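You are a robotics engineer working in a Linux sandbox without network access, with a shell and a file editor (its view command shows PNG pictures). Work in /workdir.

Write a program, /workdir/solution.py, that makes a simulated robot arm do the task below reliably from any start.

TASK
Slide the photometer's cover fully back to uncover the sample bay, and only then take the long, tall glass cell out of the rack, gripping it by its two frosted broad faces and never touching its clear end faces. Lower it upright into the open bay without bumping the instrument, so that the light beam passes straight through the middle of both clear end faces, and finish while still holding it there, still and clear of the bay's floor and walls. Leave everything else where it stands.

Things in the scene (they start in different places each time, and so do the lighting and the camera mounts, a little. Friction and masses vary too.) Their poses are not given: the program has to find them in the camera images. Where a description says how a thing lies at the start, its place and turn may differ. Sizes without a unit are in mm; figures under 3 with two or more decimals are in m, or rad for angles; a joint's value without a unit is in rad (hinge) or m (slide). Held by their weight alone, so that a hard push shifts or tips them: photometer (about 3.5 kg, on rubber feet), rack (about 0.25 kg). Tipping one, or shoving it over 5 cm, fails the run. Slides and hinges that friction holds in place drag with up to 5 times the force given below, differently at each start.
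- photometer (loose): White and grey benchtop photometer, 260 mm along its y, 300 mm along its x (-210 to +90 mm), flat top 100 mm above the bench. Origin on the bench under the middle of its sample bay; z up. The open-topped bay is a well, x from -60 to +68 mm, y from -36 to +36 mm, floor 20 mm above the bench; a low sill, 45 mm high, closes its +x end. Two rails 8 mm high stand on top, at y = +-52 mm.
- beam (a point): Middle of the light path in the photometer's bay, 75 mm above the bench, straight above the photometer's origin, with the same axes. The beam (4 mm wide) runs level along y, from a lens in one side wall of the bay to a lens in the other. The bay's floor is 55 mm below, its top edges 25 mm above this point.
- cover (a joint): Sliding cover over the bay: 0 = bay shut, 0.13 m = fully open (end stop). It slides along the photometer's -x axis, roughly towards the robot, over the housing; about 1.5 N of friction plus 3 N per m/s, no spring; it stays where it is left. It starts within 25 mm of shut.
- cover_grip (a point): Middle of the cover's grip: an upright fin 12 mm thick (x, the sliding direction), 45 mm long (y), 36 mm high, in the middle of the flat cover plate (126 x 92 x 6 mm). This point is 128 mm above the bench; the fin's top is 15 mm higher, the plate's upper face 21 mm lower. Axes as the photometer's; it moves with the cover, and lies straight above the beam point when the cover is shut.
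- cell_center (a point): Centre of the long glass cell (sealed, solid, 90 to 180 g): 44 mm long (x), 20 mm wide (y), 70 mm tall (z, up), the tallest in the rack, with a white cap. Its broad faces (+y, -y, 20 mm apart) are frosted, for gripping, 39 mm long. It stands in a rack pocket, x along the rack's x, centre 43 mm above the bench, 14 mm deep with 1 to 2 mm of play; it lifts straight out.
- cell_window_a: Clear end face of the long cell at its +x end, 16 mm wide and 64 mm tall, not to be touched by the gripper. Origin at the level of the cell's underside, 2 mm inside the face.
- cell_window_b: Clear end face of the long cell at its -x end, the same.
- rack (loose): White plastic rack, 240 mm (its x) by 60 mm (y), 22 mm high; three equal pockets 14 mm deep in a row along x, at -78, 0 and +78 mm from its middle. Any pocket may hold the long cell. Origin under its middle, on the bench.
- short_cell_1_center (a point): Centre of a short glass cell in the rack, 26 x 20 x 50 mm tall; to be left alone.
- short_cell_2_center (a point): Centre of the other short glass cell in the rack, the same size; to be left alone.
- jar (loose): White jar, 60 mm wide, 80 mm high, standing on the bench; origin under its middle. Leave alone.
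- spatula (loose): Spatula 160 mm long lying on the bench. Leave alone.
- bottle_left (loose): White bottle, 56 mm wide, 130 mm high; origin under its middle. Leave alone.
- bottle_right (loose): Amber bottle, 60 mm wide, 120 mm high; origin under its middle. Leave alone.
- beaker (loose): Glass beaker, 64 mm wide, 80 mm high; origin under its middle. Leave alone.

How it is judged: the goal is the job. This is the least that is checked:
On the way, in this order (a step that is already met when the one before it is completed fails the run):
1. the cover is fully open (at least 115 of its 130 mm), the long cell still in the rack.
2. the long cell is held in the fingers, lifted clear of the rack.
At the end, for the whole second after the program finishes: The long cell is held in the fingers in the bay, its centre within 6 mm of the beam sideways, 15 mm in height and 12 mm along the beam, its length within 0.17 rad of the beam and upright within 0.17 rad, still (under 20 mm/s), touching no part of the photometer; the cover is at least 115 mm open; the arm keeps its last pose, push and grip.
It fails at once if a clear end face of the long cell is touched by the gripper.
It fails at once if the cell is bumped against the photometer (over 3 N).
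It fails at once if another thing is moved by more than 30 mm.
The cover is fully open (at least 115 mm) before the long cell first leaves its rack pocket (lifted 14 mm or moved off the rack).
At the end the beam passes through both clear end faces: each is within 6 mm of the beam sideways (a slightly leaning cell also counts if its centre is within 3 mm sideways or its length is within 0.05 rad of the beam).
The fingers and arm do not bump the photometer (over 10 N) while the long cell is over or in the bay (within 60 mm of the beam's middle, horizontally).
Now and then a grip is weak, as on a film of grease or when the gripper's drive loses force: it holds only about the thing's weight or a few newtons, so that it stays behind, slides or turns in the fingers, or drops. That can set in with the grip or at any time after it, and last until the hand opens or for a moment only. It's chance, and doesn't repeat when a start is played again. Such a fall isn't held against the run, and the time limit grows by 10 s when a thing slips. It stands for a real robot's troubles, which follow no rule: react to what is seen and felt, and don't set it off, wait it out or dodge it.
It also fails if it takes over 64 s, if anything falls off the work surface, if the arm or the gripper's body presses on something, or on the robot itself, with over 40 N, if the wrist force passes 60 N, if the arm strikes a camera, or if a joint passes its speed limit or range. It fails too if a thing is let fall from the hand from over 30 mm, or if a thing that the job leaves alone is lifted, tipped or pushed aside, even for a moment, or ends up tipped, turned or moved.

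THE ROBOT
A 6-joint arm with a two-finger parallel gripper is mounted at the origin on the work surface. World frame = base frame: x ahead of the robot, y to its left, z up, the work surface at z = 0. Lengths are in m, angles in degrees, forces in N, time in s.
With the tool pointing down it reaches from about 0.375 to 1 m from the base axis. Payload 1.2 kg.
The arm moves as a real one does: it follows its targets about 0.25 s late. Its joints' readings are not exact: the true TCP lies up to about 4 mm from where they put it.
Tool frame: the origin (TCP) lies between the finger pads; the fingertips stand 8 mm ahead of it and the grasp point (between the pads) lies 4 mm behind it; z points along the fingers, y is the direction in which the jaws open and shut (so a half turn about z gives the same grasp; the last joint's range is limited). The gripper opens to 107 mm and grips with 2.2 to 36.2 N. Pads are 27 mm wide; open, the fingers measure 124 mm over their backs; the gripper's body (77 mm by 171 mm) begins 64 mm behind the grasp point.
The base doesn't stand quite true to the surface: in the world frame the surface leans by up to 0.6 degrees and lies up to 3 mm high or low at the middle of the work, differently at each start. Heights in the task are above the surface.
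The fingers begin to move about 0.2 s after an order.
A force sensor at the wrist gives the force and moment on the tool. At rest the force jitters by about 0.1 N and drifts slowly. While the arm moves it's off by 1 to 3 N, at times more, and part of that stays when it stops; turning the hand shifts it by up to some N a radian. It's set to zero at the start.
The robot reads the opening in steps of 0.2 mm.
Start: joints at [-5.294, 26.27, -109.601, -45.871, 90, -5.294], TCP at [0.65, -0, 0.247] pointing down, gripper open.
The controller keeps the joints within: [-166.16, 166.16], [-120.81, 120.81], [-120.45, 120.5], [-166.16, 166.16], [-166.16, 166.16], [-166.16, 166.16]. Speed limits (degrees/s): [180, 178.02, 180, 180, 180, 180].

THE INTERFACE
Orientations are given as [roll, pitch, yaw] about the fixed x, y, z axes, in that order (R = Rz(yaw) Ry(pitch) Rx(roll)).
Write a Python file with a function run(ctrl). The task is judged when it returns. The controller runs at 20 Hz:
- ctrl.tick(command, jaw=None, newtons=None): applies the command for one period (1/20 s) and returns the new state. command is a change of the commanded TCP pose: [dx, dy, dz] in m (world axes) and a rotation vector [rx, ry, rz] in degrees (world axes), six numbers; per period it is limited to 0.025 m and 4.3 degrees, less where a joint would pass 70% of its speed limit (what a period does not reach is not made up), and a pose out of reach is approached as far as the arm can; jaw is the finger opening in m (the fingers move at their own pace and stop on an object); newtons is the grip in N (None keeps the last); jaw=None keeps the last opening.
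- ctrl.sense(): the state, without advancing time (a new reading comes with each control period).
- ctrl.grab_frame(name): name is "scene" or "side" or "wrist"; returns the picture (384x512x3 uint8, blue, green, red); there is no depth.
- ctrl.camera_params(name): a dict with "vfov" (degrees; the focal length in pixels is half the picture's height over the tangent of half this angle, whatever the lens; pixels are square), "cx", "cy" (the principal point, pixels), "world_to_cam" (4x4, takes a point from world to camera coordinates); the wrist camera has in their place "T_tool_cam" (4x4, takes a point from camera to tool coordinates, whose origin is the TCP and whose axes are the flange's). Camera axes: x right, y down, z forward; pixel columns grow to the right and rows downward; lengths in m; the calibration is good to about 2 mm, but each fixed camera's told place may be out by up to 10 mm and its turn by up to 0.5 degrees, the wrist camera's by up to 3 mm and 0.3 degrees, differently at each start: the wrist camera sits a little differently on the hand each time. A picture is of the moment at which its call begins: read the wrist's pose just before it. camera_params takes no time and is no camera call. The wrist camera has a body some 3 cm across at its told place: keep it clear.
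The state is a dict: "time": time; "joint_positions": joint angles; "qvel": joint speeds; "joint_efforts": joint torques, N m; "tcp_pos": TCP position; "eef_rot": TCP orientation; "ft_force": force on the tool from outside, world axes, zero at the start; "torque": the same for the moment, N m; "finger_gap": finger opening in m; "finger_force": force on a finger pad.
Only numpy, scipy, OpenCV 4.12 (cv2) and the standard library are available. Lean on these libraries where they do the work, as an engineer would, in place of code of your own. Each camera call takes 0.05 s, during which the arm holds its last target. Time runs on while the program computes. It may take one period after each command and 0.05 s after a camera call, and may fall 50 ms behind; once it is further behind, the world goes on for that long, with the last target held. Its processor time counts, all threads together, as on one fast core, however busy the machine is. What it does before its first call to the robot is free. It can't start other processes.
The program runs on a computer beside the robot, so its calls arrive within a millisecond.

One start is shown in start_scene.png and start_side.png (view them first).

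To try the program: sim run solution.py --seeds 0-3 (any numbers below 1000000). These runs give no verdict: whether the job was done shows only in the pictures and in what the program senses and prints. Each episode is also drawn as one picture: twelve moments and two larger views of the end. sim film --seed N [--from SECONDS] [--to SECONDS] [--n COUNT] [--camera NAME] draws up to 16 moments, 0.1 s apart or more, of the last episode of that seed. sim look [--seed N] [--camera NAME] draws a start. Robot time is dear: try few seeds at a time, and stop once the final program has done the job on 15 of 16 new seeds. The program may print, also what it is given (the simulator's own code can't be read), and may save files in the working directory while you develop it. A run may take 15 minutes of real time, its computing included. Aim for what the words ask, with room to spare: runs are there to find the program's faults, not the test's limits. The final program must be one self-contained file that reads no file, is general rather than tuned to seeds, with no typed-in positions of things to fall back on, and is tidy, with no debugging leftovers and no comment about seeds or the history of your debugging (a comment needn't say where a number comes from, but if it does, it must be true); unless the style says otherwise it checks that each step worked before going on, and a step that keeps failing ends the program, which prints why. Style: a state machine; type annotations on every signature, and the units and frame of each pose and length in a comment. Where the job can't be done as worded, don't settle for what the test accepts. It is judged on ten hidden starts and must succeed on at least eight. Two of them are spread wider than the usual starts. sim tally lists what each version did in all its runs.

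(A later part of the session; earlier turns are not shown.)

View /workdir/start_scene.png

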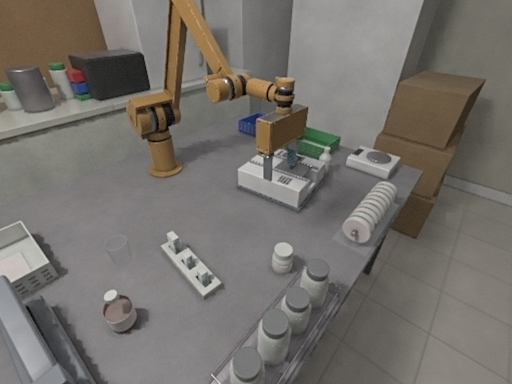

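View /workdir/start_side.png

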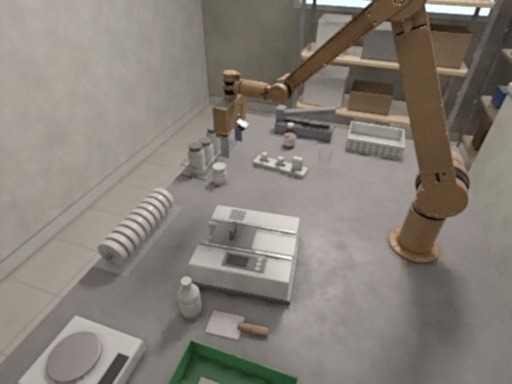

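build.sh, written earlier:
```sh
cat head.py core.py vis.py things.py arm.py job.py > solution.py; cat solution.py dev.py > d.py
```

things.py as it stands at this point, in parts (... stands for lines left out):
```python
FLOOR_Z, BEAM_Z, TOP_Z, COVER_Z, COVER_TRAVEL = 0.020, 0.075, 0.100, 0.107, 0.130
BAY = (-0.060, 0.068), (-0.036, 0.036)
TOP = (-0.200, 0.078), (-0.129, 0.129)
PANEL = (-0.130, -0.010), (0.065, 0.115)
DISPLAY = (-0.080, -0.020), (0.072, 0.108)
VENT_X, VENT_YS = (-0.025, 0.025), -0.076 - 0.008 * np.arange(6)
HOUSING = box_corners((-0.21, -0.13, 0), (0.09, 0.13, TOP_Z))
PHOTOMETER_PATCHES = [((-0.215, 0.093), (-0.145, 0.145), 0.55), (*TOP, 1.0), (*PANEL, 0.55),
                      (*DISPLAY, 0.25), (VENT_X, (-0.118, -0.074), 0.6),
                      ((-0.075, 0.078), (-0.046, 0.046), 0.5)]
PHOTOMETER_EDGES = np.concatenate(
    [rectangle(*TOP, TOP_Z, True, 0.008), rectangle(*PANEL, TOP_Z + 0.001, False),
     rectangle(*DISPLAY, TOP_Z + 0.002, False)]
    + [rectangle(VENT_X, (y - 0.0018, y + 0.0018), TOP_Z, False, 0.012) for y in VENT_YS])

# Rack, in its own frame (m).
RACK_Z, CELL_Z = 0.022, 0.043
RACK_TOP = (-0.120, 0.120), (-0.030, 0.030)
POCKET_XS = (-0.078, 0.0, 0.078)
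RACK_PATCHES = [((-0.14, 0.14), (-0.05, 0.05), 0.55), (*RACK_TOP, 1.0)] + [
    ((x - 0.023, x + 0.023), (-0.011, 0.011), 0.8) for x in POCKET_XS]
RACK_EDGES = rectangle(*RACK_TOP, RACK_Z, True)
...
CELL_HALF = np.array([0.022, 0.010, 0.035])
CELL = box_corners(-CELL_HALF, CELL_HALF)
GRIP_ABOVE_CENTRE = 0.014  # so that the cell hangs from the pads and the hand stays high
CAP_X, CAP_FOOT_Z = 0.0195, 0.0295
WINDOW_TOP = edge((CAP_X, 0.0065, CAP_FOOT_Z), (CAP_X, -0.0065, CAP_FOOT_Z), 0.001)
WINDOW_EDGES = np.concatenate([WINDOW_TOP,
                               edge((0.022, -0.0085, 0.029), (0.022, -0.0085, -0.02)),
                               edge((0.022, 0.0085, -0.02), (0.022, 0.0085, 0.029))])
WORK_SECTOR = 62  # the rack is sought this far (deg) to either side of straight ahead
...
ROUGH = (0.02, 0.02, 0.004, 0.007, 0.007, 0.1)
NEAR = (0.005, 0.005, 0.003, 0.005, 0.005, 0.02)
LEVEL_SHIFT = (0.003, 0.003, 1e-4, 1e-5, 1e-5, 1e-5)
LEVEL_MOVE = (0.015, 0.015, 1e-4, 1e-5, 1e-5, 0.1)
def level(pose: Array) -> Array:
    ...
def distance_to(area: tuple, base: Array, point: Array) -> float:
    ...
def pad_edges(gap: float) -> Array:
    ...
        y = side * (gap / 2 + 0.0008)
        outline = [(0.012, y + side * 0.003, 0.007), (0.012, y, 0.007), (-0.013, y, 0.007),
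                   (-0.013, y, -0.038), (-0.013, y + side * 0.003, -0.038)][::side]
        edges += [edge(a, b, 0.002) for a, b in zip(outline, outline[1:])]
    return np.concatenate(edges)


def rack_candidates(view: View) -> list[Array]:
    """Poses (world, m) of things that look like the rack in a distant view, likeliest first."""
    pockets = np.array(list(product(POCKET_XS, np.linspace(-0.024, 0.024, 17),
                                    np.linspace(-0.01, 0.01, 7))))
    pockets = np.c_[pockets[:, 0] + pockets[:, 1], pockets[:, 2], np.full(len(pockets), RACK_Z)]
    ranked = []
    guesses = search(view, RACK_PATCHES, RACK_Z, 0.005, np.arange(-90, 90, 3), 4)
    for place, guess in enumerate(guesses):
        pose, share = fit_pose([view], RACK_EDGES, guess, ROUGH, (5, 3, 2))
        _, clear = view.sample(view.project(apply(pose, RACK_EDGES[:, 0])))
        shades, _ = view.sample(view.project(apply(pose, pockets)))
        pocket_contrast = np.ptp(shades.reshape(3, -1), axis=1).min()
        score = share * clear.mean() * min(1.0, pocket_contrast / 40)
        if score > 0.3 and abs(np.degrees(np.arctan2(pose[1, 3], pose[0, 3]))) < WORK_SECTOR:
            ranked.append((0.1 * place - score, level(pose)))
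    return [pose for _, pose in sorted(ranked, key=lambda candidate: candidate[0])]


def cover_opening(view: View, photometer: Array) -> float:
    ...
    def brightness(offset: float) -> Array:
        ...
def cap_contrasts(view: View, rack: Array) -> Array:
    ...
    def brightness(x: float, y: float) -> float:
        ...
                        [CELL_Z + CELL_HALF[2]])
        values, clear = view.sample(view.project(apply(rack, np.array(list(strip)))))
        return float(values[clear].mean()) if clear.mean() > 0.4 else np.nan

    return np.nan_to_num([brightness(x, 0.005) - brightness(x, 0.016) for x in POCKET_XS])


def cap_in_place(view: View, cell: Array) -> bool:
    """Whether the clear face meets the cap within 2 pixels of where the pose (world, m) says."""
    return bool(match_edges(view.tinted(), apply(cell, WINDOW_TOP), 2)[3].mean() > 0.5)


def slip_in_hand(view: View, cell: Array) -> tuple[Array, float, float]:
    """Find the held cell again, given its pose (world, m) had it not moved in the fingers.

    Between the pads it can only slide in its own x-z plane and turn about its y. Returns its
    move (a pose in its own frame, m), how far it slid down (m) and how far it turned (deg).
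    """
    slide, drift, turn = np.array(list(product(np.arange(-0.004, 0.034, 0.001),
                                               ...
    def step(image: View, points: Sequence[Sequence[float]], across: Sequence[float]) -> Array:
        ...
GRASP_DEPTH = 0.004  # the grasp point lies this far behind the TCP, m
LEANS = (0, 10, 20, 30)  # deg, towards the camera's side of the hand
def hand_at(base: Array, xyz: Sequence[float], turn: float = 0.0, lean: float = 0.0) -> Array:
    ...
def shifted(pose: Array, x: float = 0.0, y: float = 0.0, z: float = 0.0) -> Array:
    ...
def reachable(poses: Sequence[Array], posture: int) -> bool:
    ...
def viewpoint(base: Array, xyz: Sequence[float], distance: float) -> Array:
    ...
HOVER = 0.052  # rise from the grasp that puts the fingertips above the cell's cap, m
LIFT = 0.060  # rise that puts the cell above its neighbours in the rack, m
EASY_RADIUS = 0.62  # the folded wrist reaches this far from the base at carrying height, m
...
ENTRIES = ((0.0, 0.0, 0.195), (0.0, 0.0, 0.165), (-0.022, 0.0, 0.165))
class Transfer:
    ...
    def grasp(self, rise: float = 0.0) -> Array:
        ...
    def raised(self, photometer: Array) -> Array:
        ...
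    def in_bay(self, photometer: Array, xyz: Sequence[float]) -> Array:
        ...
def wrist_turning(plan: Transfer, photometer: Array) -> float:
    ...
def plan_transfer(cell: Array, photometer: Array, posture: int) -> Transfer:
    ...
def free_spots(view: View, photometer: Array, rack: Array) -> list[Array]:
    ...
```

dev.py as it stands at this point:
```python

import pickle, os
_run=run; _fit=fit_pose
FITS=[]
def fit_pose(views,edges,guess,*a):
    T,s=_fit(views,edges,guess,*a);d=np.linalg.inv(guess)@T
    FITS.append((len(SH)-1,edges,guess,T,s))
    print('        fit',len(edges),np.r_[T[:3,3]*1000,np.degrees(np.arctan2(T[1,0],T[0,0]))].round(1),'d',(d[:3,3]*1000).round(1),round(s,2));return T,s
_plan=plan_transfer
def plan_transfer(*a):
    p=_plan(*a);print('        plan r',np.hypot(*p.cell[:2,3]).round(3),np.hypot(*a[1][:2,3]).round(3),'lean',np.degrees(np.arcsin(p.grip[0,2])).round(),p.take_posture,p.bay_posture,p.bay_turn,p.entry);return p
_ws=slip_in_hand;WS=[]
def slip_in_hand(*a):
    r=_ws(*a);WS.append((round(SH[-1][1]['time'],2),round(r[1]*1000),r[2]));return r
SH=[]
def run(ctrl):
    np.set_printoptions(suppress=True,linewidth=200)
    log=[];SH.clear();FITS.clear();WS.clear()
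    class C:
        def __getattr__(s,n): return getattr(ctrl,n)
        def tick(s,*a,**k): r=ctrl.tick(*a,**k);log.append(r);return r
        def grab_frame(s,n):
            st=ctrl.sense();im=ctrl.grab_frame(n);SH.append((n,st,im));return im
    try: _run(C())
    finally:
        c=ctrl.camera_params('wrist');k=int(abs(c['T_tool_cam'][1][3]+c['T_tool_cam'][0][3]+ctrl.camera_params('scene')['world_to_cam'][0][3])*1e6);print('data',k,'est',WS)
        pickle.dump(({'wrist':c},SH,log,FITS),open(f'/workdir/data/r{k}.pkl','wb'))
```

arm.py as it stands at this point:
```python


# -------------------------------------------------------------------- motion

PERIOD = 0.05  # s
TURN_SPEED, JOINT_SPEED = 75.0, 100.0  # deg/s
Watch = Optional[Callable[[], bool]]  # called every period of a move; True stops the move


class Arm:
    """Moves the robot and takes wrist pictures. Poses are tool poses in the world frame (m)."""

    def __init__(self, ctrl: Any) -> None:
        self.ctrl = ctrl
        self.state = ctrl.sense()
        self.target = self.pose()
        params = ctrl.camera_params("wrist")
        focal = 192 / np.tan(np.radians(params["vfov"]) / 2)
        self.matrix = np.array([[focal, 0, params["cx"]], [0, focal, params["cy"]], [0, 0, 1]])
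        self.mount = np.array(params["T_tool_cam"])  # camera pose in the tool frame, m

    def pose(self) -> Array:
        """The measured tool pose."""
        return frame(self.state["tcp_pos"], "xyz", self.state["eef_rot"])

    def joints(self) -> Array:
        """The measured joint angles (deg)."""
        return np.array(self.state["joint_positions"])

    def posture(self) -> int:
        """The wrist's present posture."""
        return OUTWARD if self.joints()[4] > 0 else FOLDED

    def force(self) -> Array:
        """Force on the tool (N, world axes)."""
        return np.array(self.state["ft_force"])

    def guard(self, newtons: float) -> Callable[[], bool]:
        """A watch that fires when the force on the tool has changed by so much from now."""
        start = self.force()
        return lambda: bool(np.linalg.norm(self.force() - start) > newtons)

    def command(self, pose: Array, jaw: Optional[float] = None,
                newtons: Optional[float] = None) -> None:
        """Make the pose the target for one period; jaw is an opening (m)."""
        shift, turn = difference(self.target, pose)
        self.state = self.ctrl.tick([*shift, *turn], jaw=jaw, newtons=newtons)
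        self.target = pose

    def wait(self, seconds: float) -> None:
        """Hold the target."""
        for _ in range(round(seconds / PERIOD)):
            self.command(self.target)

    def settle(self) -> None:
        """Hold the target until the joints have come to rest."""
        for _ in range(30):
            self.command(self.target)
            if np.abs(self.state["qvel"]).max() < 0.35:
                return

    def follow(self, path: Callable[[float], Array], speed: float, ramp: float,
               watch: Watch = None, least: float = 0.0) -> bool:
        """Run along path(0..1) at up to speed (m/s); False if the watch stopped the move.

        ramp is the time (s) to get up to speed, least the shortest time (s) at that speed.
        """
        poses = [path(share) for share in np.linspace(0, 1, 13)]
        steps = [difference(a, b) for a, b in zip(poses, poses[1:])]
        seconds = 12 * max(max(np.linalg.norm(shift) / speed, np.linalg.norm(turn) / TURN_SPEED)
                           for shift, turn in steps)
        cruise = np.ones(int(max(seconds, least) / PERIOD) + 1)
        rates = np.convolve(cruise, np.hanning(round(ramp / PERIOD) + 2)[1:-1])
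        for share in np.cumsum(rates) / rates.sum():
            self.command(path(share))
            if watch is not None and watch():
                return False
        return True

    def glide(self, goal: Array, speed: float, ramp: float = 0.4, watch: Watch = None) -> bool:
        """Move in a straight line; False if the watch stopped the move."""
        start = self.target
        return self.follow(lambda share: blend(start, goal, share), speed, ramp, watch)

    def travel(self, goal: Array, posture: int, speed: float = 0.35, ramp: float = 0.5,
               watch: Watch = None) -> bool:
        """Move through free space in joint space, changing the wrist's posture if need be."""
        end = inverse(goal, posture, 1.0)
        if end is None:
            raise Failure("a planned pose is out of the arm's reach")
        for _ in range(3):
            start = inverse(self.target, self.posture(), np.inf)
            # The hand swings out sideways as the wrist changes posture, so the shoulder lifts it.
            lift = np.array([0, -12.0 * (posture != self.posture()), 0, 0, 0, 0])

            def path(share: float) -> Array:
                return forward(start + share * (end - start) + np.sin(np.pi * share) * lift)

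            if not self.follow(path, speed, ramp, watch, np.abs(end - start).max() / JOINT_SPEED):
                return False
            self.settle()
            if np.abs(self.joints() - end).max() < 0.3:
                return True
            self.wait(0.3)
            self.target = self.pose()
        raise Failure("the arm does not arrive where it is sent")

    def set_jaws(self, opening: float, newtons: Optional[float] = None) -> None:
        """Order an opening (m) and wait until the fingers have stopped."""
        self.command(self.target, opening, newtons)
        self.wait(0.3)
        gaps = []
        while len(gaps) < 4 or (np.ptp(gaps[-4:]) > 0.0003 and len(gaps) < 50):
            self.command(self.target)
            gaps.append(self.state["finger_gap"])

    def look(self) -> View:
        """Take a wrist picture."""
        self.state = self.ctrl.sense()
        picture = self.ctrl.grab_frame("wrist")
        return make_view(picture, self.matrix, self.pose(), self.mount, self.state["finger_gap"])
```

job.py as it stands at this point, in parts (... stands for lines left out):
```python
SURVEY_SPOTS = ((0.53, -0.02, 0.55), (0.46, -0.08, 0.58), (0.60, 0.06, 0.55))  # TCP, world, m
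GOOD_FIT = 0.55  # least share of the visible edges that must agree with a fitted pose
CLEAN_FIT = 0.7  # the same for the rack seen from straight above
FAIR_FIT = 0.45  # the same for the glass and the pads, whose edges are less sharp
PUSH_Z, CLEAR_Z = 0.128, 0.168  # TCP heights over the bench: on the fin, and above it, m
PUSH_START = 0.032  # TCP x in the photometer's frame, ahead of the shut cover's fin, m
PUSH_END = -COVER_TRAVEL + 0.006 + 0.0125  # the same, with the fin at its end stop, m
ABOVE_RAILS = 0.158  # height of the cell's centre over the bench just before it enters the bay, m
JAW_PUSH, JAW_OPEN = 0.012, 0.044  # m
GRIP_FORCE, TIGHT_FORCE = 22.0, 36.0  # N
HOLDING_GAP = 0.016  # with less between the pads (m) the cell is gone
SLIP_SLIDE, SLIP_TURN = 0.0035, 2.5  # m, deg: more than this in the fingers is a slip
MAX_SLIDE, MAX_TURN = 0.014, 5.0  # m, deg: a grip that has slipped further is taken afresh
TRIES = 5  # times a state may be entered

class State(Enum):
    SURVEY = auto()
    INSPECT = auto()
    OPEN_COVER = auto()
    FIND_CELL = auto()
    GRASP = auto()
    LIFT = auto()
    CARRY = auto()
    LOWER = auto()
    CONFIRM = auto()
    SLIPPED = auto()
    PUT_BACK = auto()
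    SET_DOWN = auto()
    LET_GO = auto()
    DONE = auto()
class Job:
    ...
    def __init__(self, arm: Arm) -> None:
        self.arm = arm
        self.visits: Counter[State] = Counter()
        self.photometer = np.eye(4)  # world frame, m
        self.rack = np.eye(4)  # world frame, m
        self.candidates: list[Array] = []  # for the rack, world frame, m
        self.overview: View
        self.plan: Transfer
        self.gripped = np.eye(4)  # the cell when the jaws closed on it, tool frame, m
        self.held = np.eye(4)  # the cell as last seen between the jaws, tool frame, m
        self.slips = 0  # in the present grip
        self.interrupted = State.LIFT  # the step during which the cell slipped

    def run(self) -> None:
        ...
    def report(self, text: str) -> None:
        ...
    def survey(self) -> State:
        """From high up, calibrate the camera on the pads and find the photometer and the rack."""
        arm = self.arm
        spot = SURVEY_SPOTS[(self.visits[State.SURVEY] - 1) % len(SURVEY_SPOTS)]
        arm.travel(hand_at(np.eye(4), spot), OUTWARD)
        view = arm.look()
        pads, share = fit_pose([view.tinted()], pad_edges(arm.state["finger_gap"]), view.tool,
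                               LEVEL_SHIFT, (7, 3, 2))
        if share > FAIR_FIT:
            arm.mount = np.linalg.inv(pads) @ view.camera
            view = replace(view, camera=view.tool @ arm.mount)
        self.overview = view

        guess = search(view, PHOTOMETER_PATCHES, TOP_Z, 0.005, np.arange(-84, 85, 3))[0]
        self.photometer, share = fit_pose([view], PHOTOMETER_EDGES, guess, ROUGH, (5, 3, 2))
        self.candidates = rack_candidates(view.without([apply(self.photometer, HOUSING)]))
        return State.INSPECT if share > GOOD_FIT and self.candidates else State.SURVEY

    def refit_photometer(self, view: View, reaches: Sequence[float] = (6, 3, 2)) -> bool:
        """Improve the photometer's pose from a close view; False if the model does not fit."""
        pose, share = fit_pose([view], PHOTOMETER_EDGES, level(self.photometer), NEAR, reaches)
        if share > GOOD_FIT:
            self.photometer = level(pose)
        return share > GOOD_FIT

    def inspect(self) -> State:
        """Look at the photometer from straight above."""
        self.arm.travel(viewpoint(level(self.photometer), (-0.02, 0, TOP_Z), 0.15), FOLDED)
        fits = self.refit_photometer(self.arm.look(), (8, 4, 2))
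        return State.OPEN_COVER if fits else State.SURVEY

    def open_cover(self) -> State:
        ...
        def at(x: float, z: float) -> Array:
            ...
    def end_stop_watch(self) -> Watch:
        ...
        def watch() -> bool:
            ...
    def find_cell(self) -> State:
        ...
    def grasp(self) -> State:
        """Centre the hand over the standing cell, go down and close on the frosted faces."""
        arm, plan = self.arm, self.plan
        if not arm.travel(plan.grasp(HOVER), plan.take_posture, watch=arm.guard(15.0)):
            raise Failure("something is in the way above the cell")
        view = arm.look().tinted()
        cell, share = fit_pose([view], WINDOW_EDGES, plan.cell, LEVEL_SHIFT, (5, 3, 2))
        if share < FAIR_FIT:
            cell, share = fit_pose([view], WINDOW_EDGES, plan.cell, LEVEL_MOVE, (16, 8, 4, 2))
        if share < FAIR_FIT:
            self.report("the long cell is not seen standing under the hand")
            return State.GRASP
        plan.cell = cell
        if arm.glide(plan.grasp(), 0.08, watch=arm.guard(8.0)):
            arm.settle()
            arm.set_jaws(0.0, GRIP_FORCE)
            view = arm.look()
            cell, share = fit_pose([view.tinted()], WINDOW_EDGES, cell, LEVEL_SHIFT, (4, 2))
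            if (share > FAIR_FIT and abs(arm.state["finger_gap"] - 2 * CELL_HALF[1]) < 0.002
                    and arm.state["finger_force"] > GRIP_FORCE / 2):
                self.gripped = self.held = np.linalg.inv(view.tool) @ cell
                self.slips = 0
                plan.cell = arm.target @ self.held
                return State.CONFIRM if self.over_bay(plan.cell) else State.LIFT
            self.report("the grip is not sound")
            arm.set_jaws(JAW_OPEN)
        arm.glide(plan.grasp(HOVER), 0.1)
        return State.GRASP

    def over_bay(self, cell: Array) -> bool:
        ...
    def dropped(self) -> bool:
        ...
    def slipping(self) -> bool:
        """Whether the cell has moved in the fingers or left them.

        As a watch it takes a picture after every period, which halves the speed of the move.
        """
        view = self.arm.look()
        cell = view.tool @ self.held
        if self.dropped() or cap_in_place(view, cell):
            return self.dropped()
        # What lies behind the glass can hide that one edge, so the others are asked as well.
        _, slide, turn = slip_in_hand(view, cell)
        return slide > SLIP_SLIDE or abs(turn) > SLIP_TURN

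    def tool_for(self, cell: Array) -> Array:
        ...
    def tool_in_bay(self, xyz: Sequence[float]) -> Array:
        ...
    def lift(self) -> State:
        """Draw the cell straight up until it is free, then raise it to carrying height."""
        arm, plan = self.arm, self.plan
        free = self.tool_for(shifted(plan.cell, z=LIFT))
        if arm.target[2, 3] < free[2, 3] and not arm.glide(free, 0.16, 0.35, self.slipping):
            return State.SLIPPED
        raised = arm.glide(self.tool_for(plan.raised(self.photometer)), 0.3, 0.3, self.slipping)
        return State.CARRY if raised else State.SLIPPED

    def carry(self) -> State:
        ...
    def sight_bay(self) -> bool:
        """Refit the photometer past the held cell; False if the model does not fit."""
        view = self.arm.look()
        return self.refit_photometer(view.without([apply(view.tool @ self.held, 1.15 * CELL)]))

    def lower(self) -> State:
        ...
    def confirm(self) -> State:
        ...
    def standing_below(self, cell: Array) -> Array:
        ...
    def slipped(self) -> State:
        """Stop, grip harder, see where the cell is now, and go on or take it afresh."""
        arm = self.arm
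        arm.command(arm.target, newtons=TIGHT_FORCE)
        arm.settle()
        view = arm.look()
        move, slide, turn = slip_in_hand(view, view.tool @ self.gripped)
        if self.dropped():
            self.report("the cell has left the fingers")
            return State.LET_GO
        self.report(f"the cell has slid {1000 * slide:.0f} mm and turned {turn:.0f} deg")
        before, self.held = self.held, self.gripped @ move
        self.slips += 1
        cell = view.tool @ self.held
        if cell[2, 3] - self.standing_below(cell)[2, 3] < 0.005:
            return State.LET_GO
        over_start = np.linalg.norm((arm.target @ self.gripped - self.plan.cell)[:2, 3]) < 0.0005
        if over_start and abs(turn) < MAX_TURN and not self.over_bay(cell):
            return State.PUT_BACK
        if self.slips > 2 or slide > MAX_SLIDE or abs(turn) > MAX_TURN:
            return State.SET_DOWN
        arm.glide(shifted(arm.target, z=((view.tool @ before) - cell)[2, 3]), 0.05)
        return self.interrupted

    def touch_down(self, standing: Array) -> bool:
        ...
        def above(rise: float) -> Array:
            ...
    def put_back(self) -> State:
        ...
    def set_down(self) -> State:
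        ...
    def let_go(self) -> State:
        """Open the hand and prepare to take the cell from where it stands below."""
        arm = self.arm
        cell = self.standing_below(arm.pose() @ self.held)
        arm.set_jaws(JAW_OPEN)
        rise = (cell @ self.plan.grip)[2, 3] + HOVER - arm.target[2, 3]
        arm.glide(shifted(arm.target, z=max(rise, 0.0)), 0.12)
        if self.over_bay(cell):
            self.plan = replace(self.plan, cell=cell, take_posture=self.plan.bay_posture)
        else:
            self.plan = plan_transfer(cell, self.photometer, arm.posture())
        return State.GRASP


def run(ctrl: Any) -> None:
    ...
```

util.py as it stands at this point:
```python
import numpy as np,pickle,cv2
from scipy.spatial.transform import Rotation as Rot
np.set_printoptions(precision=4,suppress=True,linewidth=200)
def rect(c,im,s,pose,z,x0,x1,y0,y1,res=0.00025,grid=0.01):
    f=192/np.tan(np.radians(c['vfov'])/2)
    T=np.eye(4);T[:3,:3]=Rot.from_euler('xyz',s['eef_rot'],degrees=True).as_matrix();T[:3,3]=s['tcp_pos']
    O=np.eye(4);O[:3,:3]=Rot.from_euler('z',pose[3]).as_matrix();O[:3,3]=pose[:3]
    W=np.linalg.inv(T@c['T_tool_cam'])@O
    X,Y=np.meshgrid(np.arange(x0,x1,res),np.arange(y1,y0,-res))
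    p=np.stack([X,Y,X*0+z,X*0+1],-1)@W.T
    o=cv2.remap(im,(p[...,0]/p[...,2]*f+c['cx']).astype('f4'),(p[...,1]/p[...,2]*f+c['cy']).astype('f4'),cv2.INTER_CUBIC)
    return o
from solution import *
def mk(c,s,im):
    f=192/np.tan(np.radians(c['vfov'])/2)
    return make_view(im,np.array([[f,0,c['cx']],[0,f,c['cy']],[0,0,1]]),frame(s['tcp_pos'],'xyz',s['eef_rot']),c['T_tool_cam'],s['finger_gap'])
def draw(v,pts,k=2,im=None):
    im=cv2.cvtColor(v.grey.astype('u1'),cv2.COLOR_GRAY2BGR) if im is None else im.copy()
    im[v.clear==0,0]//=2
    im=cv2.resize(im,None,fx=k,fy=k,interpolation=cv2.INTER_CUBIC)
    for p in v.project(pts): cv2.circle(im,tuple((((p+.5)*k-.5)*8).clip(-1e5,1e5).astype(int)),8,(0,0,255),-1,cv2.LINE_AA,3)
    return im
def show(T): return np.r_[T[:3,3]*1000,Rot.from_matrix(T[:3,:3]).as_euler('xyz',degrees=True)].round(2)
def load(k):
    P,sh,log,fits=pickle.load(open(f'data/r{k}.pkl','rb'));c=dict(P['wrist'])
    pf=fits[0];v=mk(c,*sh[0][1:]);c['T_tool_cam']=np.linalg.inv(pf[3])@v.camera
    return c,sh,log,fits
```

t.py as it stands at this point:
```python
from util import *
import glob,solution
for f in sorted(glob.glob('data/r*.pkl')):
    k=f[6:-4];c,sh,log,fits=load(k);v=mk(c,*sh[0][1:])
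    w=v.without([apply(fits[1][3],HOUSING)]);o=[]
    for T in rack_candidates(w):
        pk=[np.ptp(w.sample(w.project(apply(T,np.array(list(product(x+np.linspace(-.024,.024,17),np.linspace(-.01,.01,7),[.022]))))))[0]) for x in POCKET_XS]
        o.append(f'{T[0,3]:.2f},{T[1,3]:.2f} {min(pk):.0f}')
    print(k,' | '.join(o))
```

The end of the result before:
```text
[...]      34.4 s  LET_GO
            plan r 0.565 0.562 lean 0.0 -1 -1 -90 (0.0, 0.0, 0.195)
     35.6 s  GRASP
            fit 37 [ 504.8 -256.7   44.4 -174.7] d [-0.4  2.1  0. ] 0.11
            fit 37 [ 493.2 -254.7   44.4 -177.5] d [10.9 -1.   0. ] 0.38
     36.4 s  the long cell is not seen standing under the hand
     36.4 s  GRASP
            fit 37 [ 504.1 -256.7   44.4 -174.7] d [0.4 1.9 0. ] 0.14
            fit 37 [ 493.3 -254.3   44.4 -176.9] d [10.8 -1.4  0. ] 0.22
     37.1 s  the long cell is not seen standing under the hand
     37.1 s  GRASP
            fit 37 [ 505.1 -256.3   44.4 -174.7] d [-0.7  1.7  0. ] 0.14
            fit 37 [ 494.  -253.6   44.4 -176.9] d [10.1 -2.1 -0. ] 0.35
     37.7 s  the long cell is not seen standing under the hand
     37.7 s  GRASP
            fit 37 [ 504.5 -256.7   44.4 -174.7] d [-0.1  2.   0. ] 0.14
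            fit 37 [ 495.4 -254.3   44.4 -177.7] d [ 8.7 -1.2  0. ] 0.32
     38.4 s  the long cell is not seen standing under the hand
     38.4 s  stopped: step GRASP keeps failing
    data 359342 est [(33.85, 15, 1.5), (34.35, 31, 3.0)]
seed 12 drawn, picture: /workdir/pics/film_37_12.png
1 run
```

```bash
cd /workdir; ls -la data/r337059.pkl data/r359342.pkl; df -h . | tail -1; cat > t.py <<'E'
from util import *
c,sh,log,fits=load(359342)
for f in fits[:16]:print(f[0],round(sh[f[0]][1]['time'],1),len(f[1]),show(f[3]),round(f[4],2))
for s in log:
    if 32.9<s['time']<35.7: print(round(s['time'],2),s['tcp_pos']*1000,s['finger_gap'],round(s['finger_force'],1),s['ft_force'])
print([round(s[1]['time'],2) for s in sh])
im=[s[2] for s in sh[:12]]
cv2.imwrite('m2.png',np.vstack([np.hstack(im[i:i+4]) for i in range(0,12,4)]))
ii=[i for i,s in enumerate(sh) if s[1]['time']>33];ii=[ii[0]-1,ii[0],ii[3],ii[5],ii[6],ii[7],ii[8],ii[9],ii[-1]]
cv2.imwrite('m.png',np.hstack([cv2.resize(sh[i][2][110:340,210:290],None,fx=2.7,fy=2.7) for i in ii]))
E
python3 t.py
```

View /workdir/m.png

View /workdir/m2.png

```text
-rw-r--r-- 1 agent agent 67108864 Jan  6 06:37 data/r337059.pkl
-rw-r--r-- 1 agent agent 13398352 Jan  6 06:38 data/r359342.pkl
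/dev/vda        252G  3.0G   79G   4% /
0 2.1 80 [532.12 -20.54 550.16 179.99  -0.05   0.  ] 0.71
0 2.1 348 [542.57 144.84   8.59   0.21  -0.29 -10.91] 0.74
0 2.1 150 [ 504.82 -253.12    1.47   -0.26   -0.13    5.37] 0.93
0 2.1 150 [ 582.24 -333.52    0.41    0.      0.    -74.16] 0.27
0 2.1 150 [ 648.05 -239.02    3.03   -0.1     0.03    5.5 ] 0.36
0 2.1 150 [ 522.22 -529.52    0.01    0.01    0.01   -3.5 ] 0.21
1 7.2 348 [538.5  144.82   7.49  -0.36   0.06 -11.27] 0.45
2 13.4 80 [460.07 -79.97 579.84 179.97   0.01   0.03] 0.71
2 13.4 348 [540.65 151.57  -2.05  -0.22  -0.34 -10.38] 0.96
2 13.4 150 [ 504.17 -252.33    1.54   -0.17   -0.04    5.19] 1.0
2 13.4 150 [ 173.08 -629.66   -0.29   -0.01   -0.02    0.23] 0.55
2 13.4 150 [ 517.79 -535.72   -1.12    0.08    0.     -4.48] 0.29
2 13.4 150 [ 661.57 -531.29   -0.51    0.04    0.01    5.62] 0.26
3 18.5 348 [542.15 148.97  -1.97  -0.11  -0.2  -10.36] 0.86
4 20.0 348 [541.87 148.79  -1.72   0.08  -0.18 -10.37] 0.89
5 25.9 348 [542.16 149.37  -1.31  -0.17  -0.38 -10.41] 0.87
32.95 [ 501.7419 -254.5229   54.4951] 0.02124 0.9 [0.4315 1.1541 0.6067]
33.0 [ 501.7456 -254.5836   54.4701] 0.020000999999999998 21.9 [0.6749 0.4039 0.7703]
33.05 [ 501.7438 -254.5871   54.4688] 0.020000999999999998 21.9 [0.7073 0.0882 0.9227]
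33.1 [ 501.7437 -254.5867   54.4697] 0.020000999999999998 21.9 [0.7506 0.2863 0.9447]
33.15 [ 501.7414 -254.5939   54.4549] 0.020000999999999998 12.4 [0.5404 0.1853 0.4702]
33.25 [ 501.7376 -254.5945   54.4366] 0.020000999999999998 3.0 [ 0.5801 -0.1041  0.514 ]
33.35 [ 501.7338 -254.596    54.432 ] 0.020000999999999998 3.0 [0.6751 0.0224 0.331 ]
33.45 [ 501.7336 -254.5955   54.4316] 0.020000999999999998 3.0 [ 0.5488 -0.0517  0.5154]
33.55 [ 501.5836 -254.4987   54.8078] 0.020000999999999998 3.0 [ 0.4378 -0.1367 -0.3885]
33.65 [ 501.4447 -254.4099   57.0593] 0.020000999999999998 3.0 [ 0.7156  0.2196 -0.1663]
33.75 [ 501.4564 -254.4144   61.2502] 0.020000999999999998 3.0 [0.9861 0.0804 0.1551]
33.85 [ 501.4264 -254.3967   66.8208] 0.020000999999999998 3.0 [ 1.2864 -0.4442  0.5123]
33.95 [ 501.4266 -254.3906   73.3262] 0.020000999999999998 3.0 [ 0.3428 -0.0993 -0.3113]
34.0 [ 501.5555 -254.4661   76.5462] 0.020000999999999998 3.0 [ 0.2995  0.629  -0.2134]
34.05 [ 501.7044 -254.564    79.1326] 0.020000999999999998 3.0 [ 0.1908  0.2073 -0.088 ]
34.1 [ 501.7915 -254.6214   80.958 ] 0.020000999999999998 3.0 [ 1.1225  0.6567 -0.1572]
34.15 [ 501.8    -254.627    82.1269] 0.020000999999999998 3.0 [0.791  0.6447 0.1324]
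34.2 [ 501.7628 -254.6029   82.8142] 0.019823999999999998 3.0 [ 0.8329  0.3681 -0.0665]
34.25 [ 501.7089 -254.566    83.2107] 0.019823999999999998 3.0 [0.5666 0.3834 0.1288]
34.3 [ 501.6621 -254.5386   83.4548] 0.019646999999999998 3.0 [ 0.5451  0.2725 -0.0521]
34.35 [ 501.6339 -254.5192   83.6282] 0.019469999999999998 3.0 [ 0.4561  0.496  -0.2127]
34.45 [ 501.4455 -254.342    84.5468] 0.016107 5.2 [0.3285 2.1141 9.1591]
34.5 [ 501.5093 -254.3785   85.0598] 0.014691 3.1 [0.3837 0.9736 5.5513]
34.55 [ 501.5259 -254.5758   85.5256] 0.006195 5.2 [ 0.3517 -0.2554  9.9711]
34.6 [ 501.6529 -254.7539   85.8698] 0.002301 6.9 [ 0.2727 -0.8455  9.1706]
34.65 [ 501.6891 -254.7851   85.987 ] 0.006902999999999999 4.1 [ 0.2692 -0.3753  8.5325]
34.7 [ 501.6816 -254.7472   86.044 ] 0.015399 4.0 [0.2088 0.041  8.2199]
34.75 [ 501.7273 -254.7628   85.9314] 0.025134 1.5 [0.4328 0.1755 3.5179]
34.8 [ 502.0734 -254.9939   85.5802] 0.0354 0.0 [ 1.041  -0.2218  0.0799]
34.85 [ 502.1548 -255.0486   85.4146] 0.040887 0.0 [0.7447 0.0302 0.1573]
34.9 [ 502.0758 -254.9732   85.2743] 0.043011 0.0 [0.4286 0.1748 0.329 ]
34.95 [ 501.9807 -254.8966   85.0963] 0.043719 0.0 [0.4903 0.1352 0.2599]
35.0 [ 501.9025 -254.8316   84.9185] 0.043896 0.0 [0.3868 0.2886 0.114 ]
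35.05 [ 501.8401 -254.78     84.7748] 0.043896 0.0 [0.5202 0.2442 0.1298]
35.1 [ 501.7927 -254.7409   84.6678] 0.043896 0.0 [ 0.5756  0.1965 -0.0681]
35.15 [ 501.7617 -254.7138   84.5939] 0.044073 0.0 [0.5522 0.3411 0.0371]
35.2 [ 501.7377 -254.6923   84.5483] 0.044073 0.0 [0.527  0.1179 0.0275]
35.25 [ 501.7259 -254.6791   84.5393] 0.044073 0.0 [0.6872 0.1137 0.1281]
35.3 [ 501.7273 -254.6754   84.5391] 0.044073 0.0 [0.5054 0.0533 0.1217]
35.35 [ 501.6957 -254.6534   84.5755] 0.044073 0.0 [ 0.4191 -0.0426 -0.0682]
35.4 [ 501.4895 -254.5169   85.162 ] 0.044073 0.0 [ 0.5537  0.0383 -0.219 ]
35.45 [ 501.2627 -254.3689   86.6238] 0.044073 0.0 [0.4063 0.5371 0.1132]
35.5 [ 501.087  -254.251    88.9548] 0.044073 0.0 [0.5157 0.4335 0.08  ]
35.55 [ 501.1251 -254.2751   91.967 ] 0.044073 0.0 [0.683  1.3453 0.2918]
35.6 [ 501.319  -254.4001   95.2358] 0.044073 0.0 [1.0403 0.4617 0.0435]
35.65 [ 501.5309 -254.5369   98.3028] 0.044073 0.0 [ 0.091  -0.3099  0.1138]
[2.15, 7.24, 13.39, 18.5, 20.0, 25.95, 27.95, 29.6, 31.05, 33.15, 33.25, 33.35, 33.45, 33.55, 33.65, 33.75, 33.85, 34.35, 36.4, 37.08, 37.73, 38.44]
```

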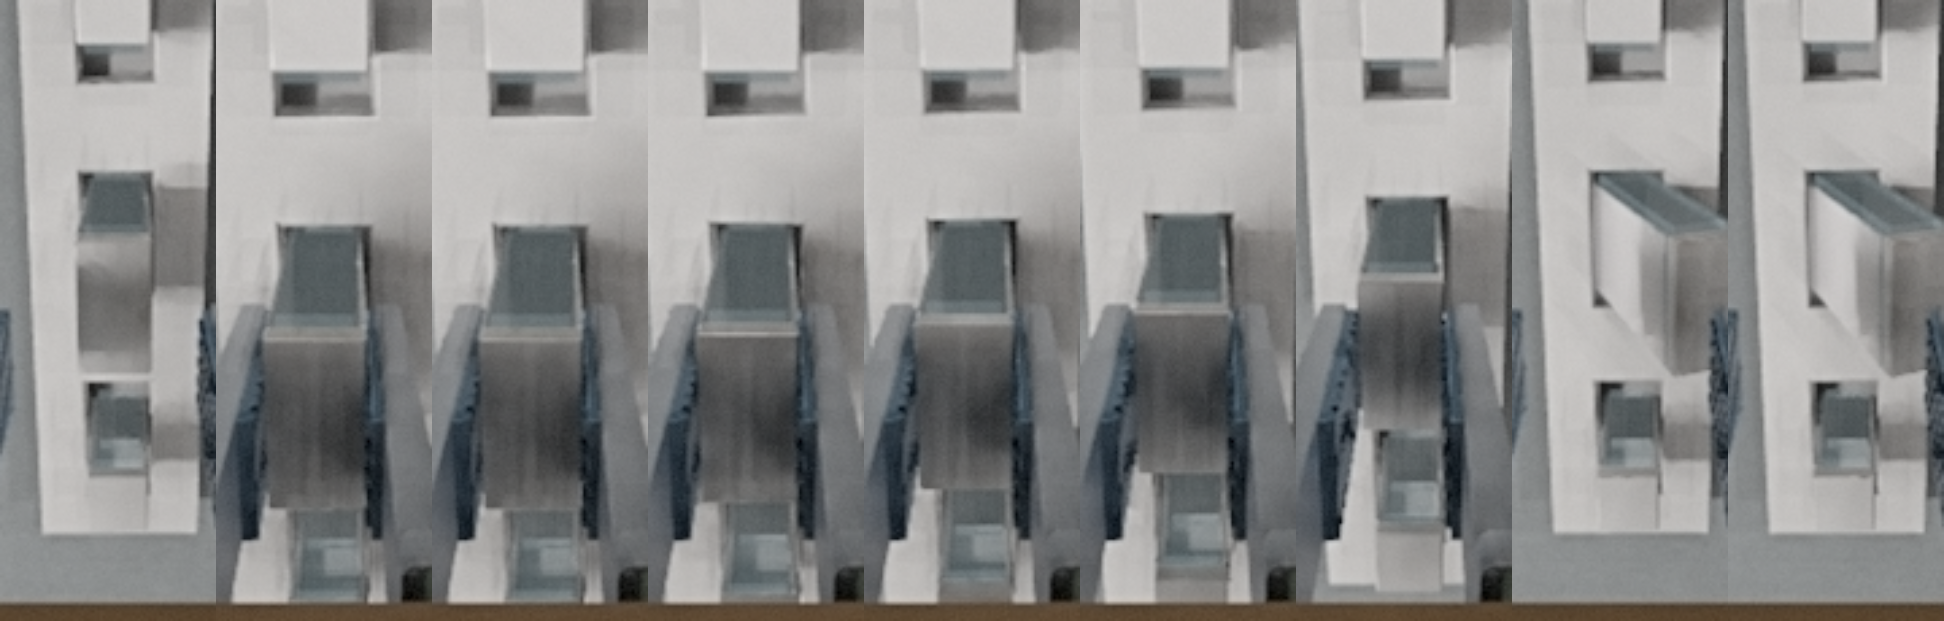

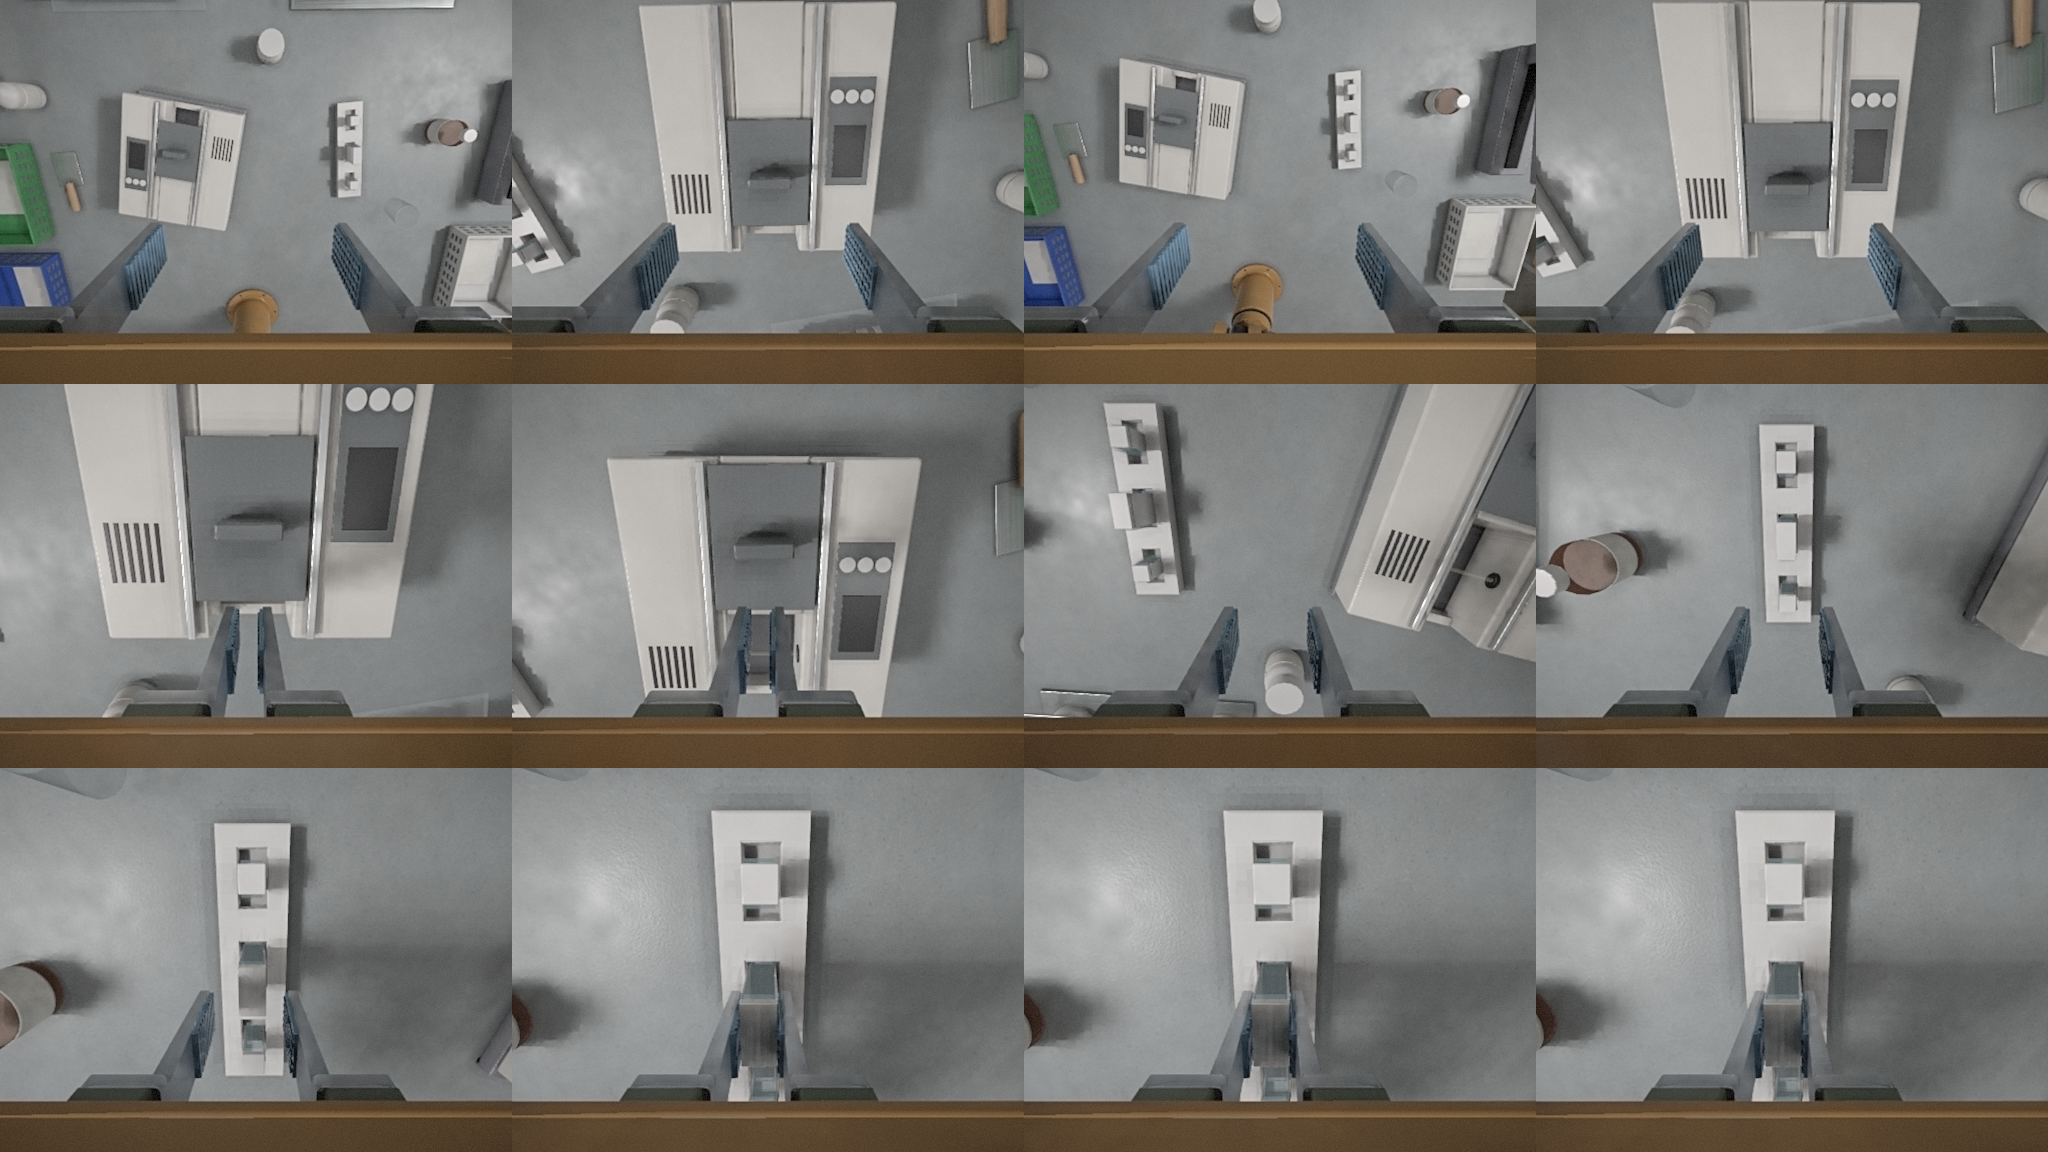

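```bash
cd /workdir; rm data/r337059.pkl; python3 - <<'E'
s=open('things.py').read()
a=s.index("PHOTOMETER_EDGES =");b=s.index("# Rack, in its own")
s=s[:a]+'''PHOTOMETER_OUTLINES = np.concatenate(
    [rectangle(*TOP, TOP_Z, True, 0.008), rectangle(*PANEL, TOP_Z + 0.001, False),
     rectangle(*DISPLAY, TOP_Z + 0.002, False)])
PHOTOMETER_EDGES = np.concatenate(
    [PHOTOMETER_OUTLINES]
    + [rectangle(VENT_X, (y - 0.0018, y + 0.0018), TOP_Z, False, 0.012) for y in VENT_YS])

'''+s[b:]
s=s.replace('''def rack_candidates''','''def fit_photometer(view: View, guess: Array, reach: float) -> tuple[Array, float]:
    """As fit_pose, from a guess (world, m) up to reach pixels out.

    The vents repeat and could match one slot off, so they join only once the outlines fit.
    """
    guess, _ = fit_pose([view], PHOTOMETER_OUTLINES, level(guess), ROUGH, (reach, reach / 2, 2))
    return fit_pose([view], PHOTOMETER_EDGES, level(guess), NEAR, (2, 2))


def rack_candidates''')
a=s.index("def cap_in_place");b=s.index("def slip_in_hand")
s=s[:a]+'''def cap_in_place(view: View, cell: Array) -> bool:
    """Whether the clear face still meets the cap where the cell's pose (world, m) says."""
    pixels, glass = view.project(apply(cell, WINDOW_TOP[:, 0])), view.tinted()
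    return bool((glass.sample(pixels - (0, 2))[0] - glass.sample(pixels + (0, 2))[0]).mean() > 10)


'''+s[b:]
open('things.py','w').write(s)

s=open('arm.py').read()
s=s.replace('''    def follow(''','''    def halt_vertically(self) -> None:
        """Take back the height by which the target leads the arm, so that it stops short."""
        lead = self.target[2, 3] - self.pose()[2, 3]
        steps = int(abs(lead) / 0.02) + 1
        for _ in range(steps):
            self.command(shifted(self.target, z=-lead / steps))

    def follow(''')
open('arm.py','w').write(s)

s=open('job.py').read()
s=s.replace("self.photometer, share = fit_pose([view], PHOTOMETER_EDGES, guess, ROUGH, (5, 3, 2))","self.photometer, share = fit_photometer(view, guess, 5)")
s=s.replace("def refit_photometer(self, view: View, reaches: Sequence[float] = (6, 3, 2))","def refit_photometer(self, view: View)").replace("level(self.photometer), NEAR, reaches)","level(self.photometer), NEAR, (5, 3, 2))")
s=s.replace('''        fits = self.refit_photometer(self.arm.look(), (8, 4, 2))
        return State.OPEN_COVER if fits else State.SURVEY
''','''        pose, share = fit_photometer(self.arm.look(), self.photometer, 12)
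        self.photometer = level(pose)
        return State.OPEN_COVER if share > GOOD_FIT else State.SURVEY
''')
s=s.replace("        self.slips = 0  # in the present grip\n","        self.squeeze = 0.0  # finger force when the grip was last judged, N\n        self.slips = 0  # in the present grip\n")
s=s.replace("                self.slips = 0\n","                self.squeeze, self.slips = arm.state[\"finger_force\"], 0\n")
s=s.replace('''        """Whether the cell has moved in the fingers or left them.
''','''        """Whether the grip has weakened, or the cell has moved in the fingers or left them.
''').replace('''        view = self.arm.look()
        cell = view.tool @ self.held
        if self.dropped() or cap_in_place(view, cell):
            return self.dropped()
''','''        if self.dropped() or self.arm.state["finger_force"] < self.squeeze / 2:
            return True
        view = self.arm.look()
        cell = view.tool @ self.held
        if cap_in_place(view, cell):
            return False
''')
s=s.replace('''        arm.command(arm.target, newtons=TIGHT_FORCE)
        arm.settle()
''','''        arm.halt_vertically()
        arm.command(arm.target, newtons=TIGHT_FORCE)
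        arm.settle()
''').replace("        self.slips += 1\n","        self.squeeze, self.slips = arm.state[\"finger_force\"], self.slips + 1\n")
s=s.replace('''        free = self.tool_for(shifted(plan.cell, z=LIFT))
        if arm.target[2, 3] < free[2, 3] and not arm.glide(free, 0.16, 0.35, self.slipping):
            return State.SLIPPED
''','''        # Slowly at first, so that a cell that stays behind is still well between the pads.
        for rise, speed in ((0.012, 0.05), (LIFT, 0.14)):
            goal = self.tool_for(shifted(plan.cell, z=rise))
            if arm.target[2, 3] < goal[2, 3] and not arm.glide(goal, speed, 0.2, self.slipping):
                return State.SLIPPED
''')
s=s.replace('''        arm.set_jaws(JAW_OPEN)
        rise = (cell @ self.plan.grip)[2, 3] + HOVER - arm.target[2, 3]
        arm.glide(shifted(arm.target, z=max(rise, 0.0)), 0.12)
''','''        if not self.dropped():  # shut fingers may rest on the cap, and would drag it as they open
            arm.set_jaws(JAW_OPEN)
        rise = (cell @ self.plan.grip)[2, 3] + HOVER - arm.target[2, 3]
        arm.glide(shifted(arm.target, z=max(rise, 0.0)), 0.12)
        arm.set_jaws(JAW_OPEN)
''')
s=s.replace('''        if share < FAIR_FIT:
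            self.report("the long cell is not seen standing under the hand")
            return State.GRASP
        plan.cell = cell
''','''        if share > FAIR_FIT:
            plan.cell = cell
        elif self.visits[State.LET_GO] and distance_to(RACK_TOP, self.rack, plan.cell[:3, 3]) == 0:
            self.report("the cell may lean in its pocket: closing on it from wider apart")
            arm.set_jaws(JAW_WIDE)
        else:
            self.report("the long cell is not seen standing under the hand")
            return State.GRASP
''').replace("WINDOW_EDGES, cell, LEVEL_SHIFT, (4, 2))","WINDOW_EDGES, plan.cell, LEVEL_SHIFT, (5, 2))").replace("JAW_PUSH, JAW_OPEN = 0.012, 0.044","JAW_PUSH, JAW_OPEN, JAW_WIDE = 0.012, 0.044, 0.075")
open('job.py','w').write(s)
s=open('dev.py').read()
s=s.replace("        pickle.dump(({'wrist':c},SH,log,FITS)","""        keep={f[0] for f in FITS}|set(range(7))
        def enc(i,im):
            if i not in keep: im=im.copy();im[:140]=0;im[:,:190]=0;im[:,320:]=0
            return cv2.imencode('.png',im)[1]
        pickle.dump(({'wrist':c},[(n,s,enc(i,im)) for i,(n,s,im) in enumerate(SH)],log,FITS)""")
open('dev.py','w').write(s)
s=open('util.py').read()
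s=s.replace("    pf=fits[0]","    sh=[(n,s,im if im.ndim==3 else cv2.imdecode(im,1)) for n,s,im in sh]\n    pf=fits[0]");open('util.py','w').write(s)
E
sh build.sh; cat > t.py <<'E'
from util import *
import glob
for f in sorted(glob.glob('data/r*.pkl')):
    k=f[6:-4];c,sh,log,fits=load(k);v=mk(c,*sh[0][1:])
    g=search(v,PHOTOMETER_PATCHES,TOP_Z,.005,np.arange(-84,85,3))[0];T,q=fit_photometer(v,g,5);o=f'{k} {(show(T)-show(fits[1][3]))[:3].round(1)} {q:.2f}'
    if len(sh)>1:
        v=mk(c,*sh[1][1:]);T,q=fit_photometer(v,fits[1][3],12);o+=f' {show(T)[:3]} {q:.2f}'
        for d in (-.012,.012): T2,q=fit_photometer(v,shifted(T,d/2,d,d/2),12);o+=f' {(show(T2)-show(T))[:3].round(1)}'
    print(o)
    ff=[f for f in fits if len(f[1])==37]
    if len(ff)>1:
        H=np.linalg.inv(mk(c,*sh[ff[1][0]][1:]).tool)@ff[1][3];st=[];fp=[]
        for s in sh[ff[1][0]:]:
            v=mk(c,*s[1:]);g=v.tinted()
            px=v.project(apply(v.tool@H,WINDOW_TOP[:,0]));st.append((g.sample(px-(0,2))[0]-g.sample(px+(0,2))[0]).mean())
            fp.append([(g.sample(px+(0,d-2))[0]-g.sample(px+(0,d+2))[0]).mean() for d in (3,4,6,10)])
        print('    step',np.sort(st)[:6].round(),np.median(st).round(),'shifted max',np.max(fp,0).round(), np.round(st[:10]) if k=='359342' else '')
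E
python3 t.py
```

```text
320975 [-0.2  0.3 -0.4] 0.98
329908 [-0.2  0.4 -0.7] 0.96
337838 [-0.3  0.4 -0.7] 0.92
338069 [-0.3  0.5 -0.9] 0.84
339636 [-0.2  0.2 -0.4] 0.89 [602.11 236.02  -4.97] 0.90 [0. 0. 0.] [0. 0. 0.]
343495 [-0.3  0.3 -0.5] 0.95
349124 [ 1.   5.4 -8.3] 0.91
349152 [-0.5  0.3 -0.9] 0.92
349740 [-0.   0.2 -0.2] 0.91
350357 [0.1 0.  0. ] 0.99
352723 [-0.2  0.4 -0.5] 0.97
354484 [-0.3  0.2 -0.4] 0.87
358786 [ 0.   0.6 -0.7] 0.96
359342 [-1.4  5.5 -9.6] 0.83 [542.08 148.92  -2.04] 0.86 [ 0.  0. -0.] [ 0.  0. -0.]
    step [-5. -4. -0. -0. -0.  0.] 7.0 shifted max [14.  6.  0.  0.] [38. 36. 36. 36. 36. 26.  7. -4. -5. -0.]
359444 [-0.6  1.3 -1.7] 0.87
364922 [-0.3  0.7 -1. ] 0.88
369813 [-0.3  0.4 -0.8] 0.91
369978 [ 0.1 -0.2  0.4] 0.95 [493.99 207.06   0.67] 0.88 [0. 0. 0.] [0. 0. 0.]
    step [16. 16. 17. 17. 17. 17.] 28.0 shifted max [20.  8.  2. -0.] 
371321 [-0.1 -0.1 -0.1] 0.95
371863 [-0.1 -0.   0. ] 0.94 [641.7  105.85  -2.2 ] 0.87 [ 0. -0. -0.] [0. 0. 0.]
    step [-0.  5.  7.  9.  9.  9.] 19.0 shifted max [11.  7.  3.  0.] 
372419 [ 0.2  0.3 -0.2] 0.97 [680.8  142.55  -5.87] 0.96 [ 0.  0. -0.] [0. 0. 0.]
    step [14. 14. 14. 15. 17. 17.] 24.0 shifted max [18.  9. -0.  0.] 
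374048 [-0.1  0.1 -0.1] 0.90
374181 [-0.1 -0.1  0.3] 0.89
375058 [-0.1  0.1 -0.2] 0.93 [604.83 307.7   -4.82] 0.96 [0. 0. 0.] [0. 0. 0.]
    step [ 7. 13. 14. 14. 14. 14.] 21.0 shifted max [16. 11.  5.  1.] 
375689 [-0.4  0.8 -1.2] 0.97
378455 [-0.2  0.3 -0.5] 0.94
384350 [-0.2  0.6 -1.3] 0.87 [564.73 210.7   -5.63] 0.95 [0. 0. 0.] [0. 0. 0.]
    step [-5. -4. -1. -1. 12. 12.] 21.0 shifted max [19. 11.  1.  2.] 
400224 [ 0.1  0.4 -0.5] 0.98 [583.03 235.62  -4.4 ] 0.93 [ 0. -0.  0.] [ 0. -0.  0.]
    step [12. 12. 12. 12. 12. 13.] 22.0 shifted max [19. 12.  4.  1.]
```

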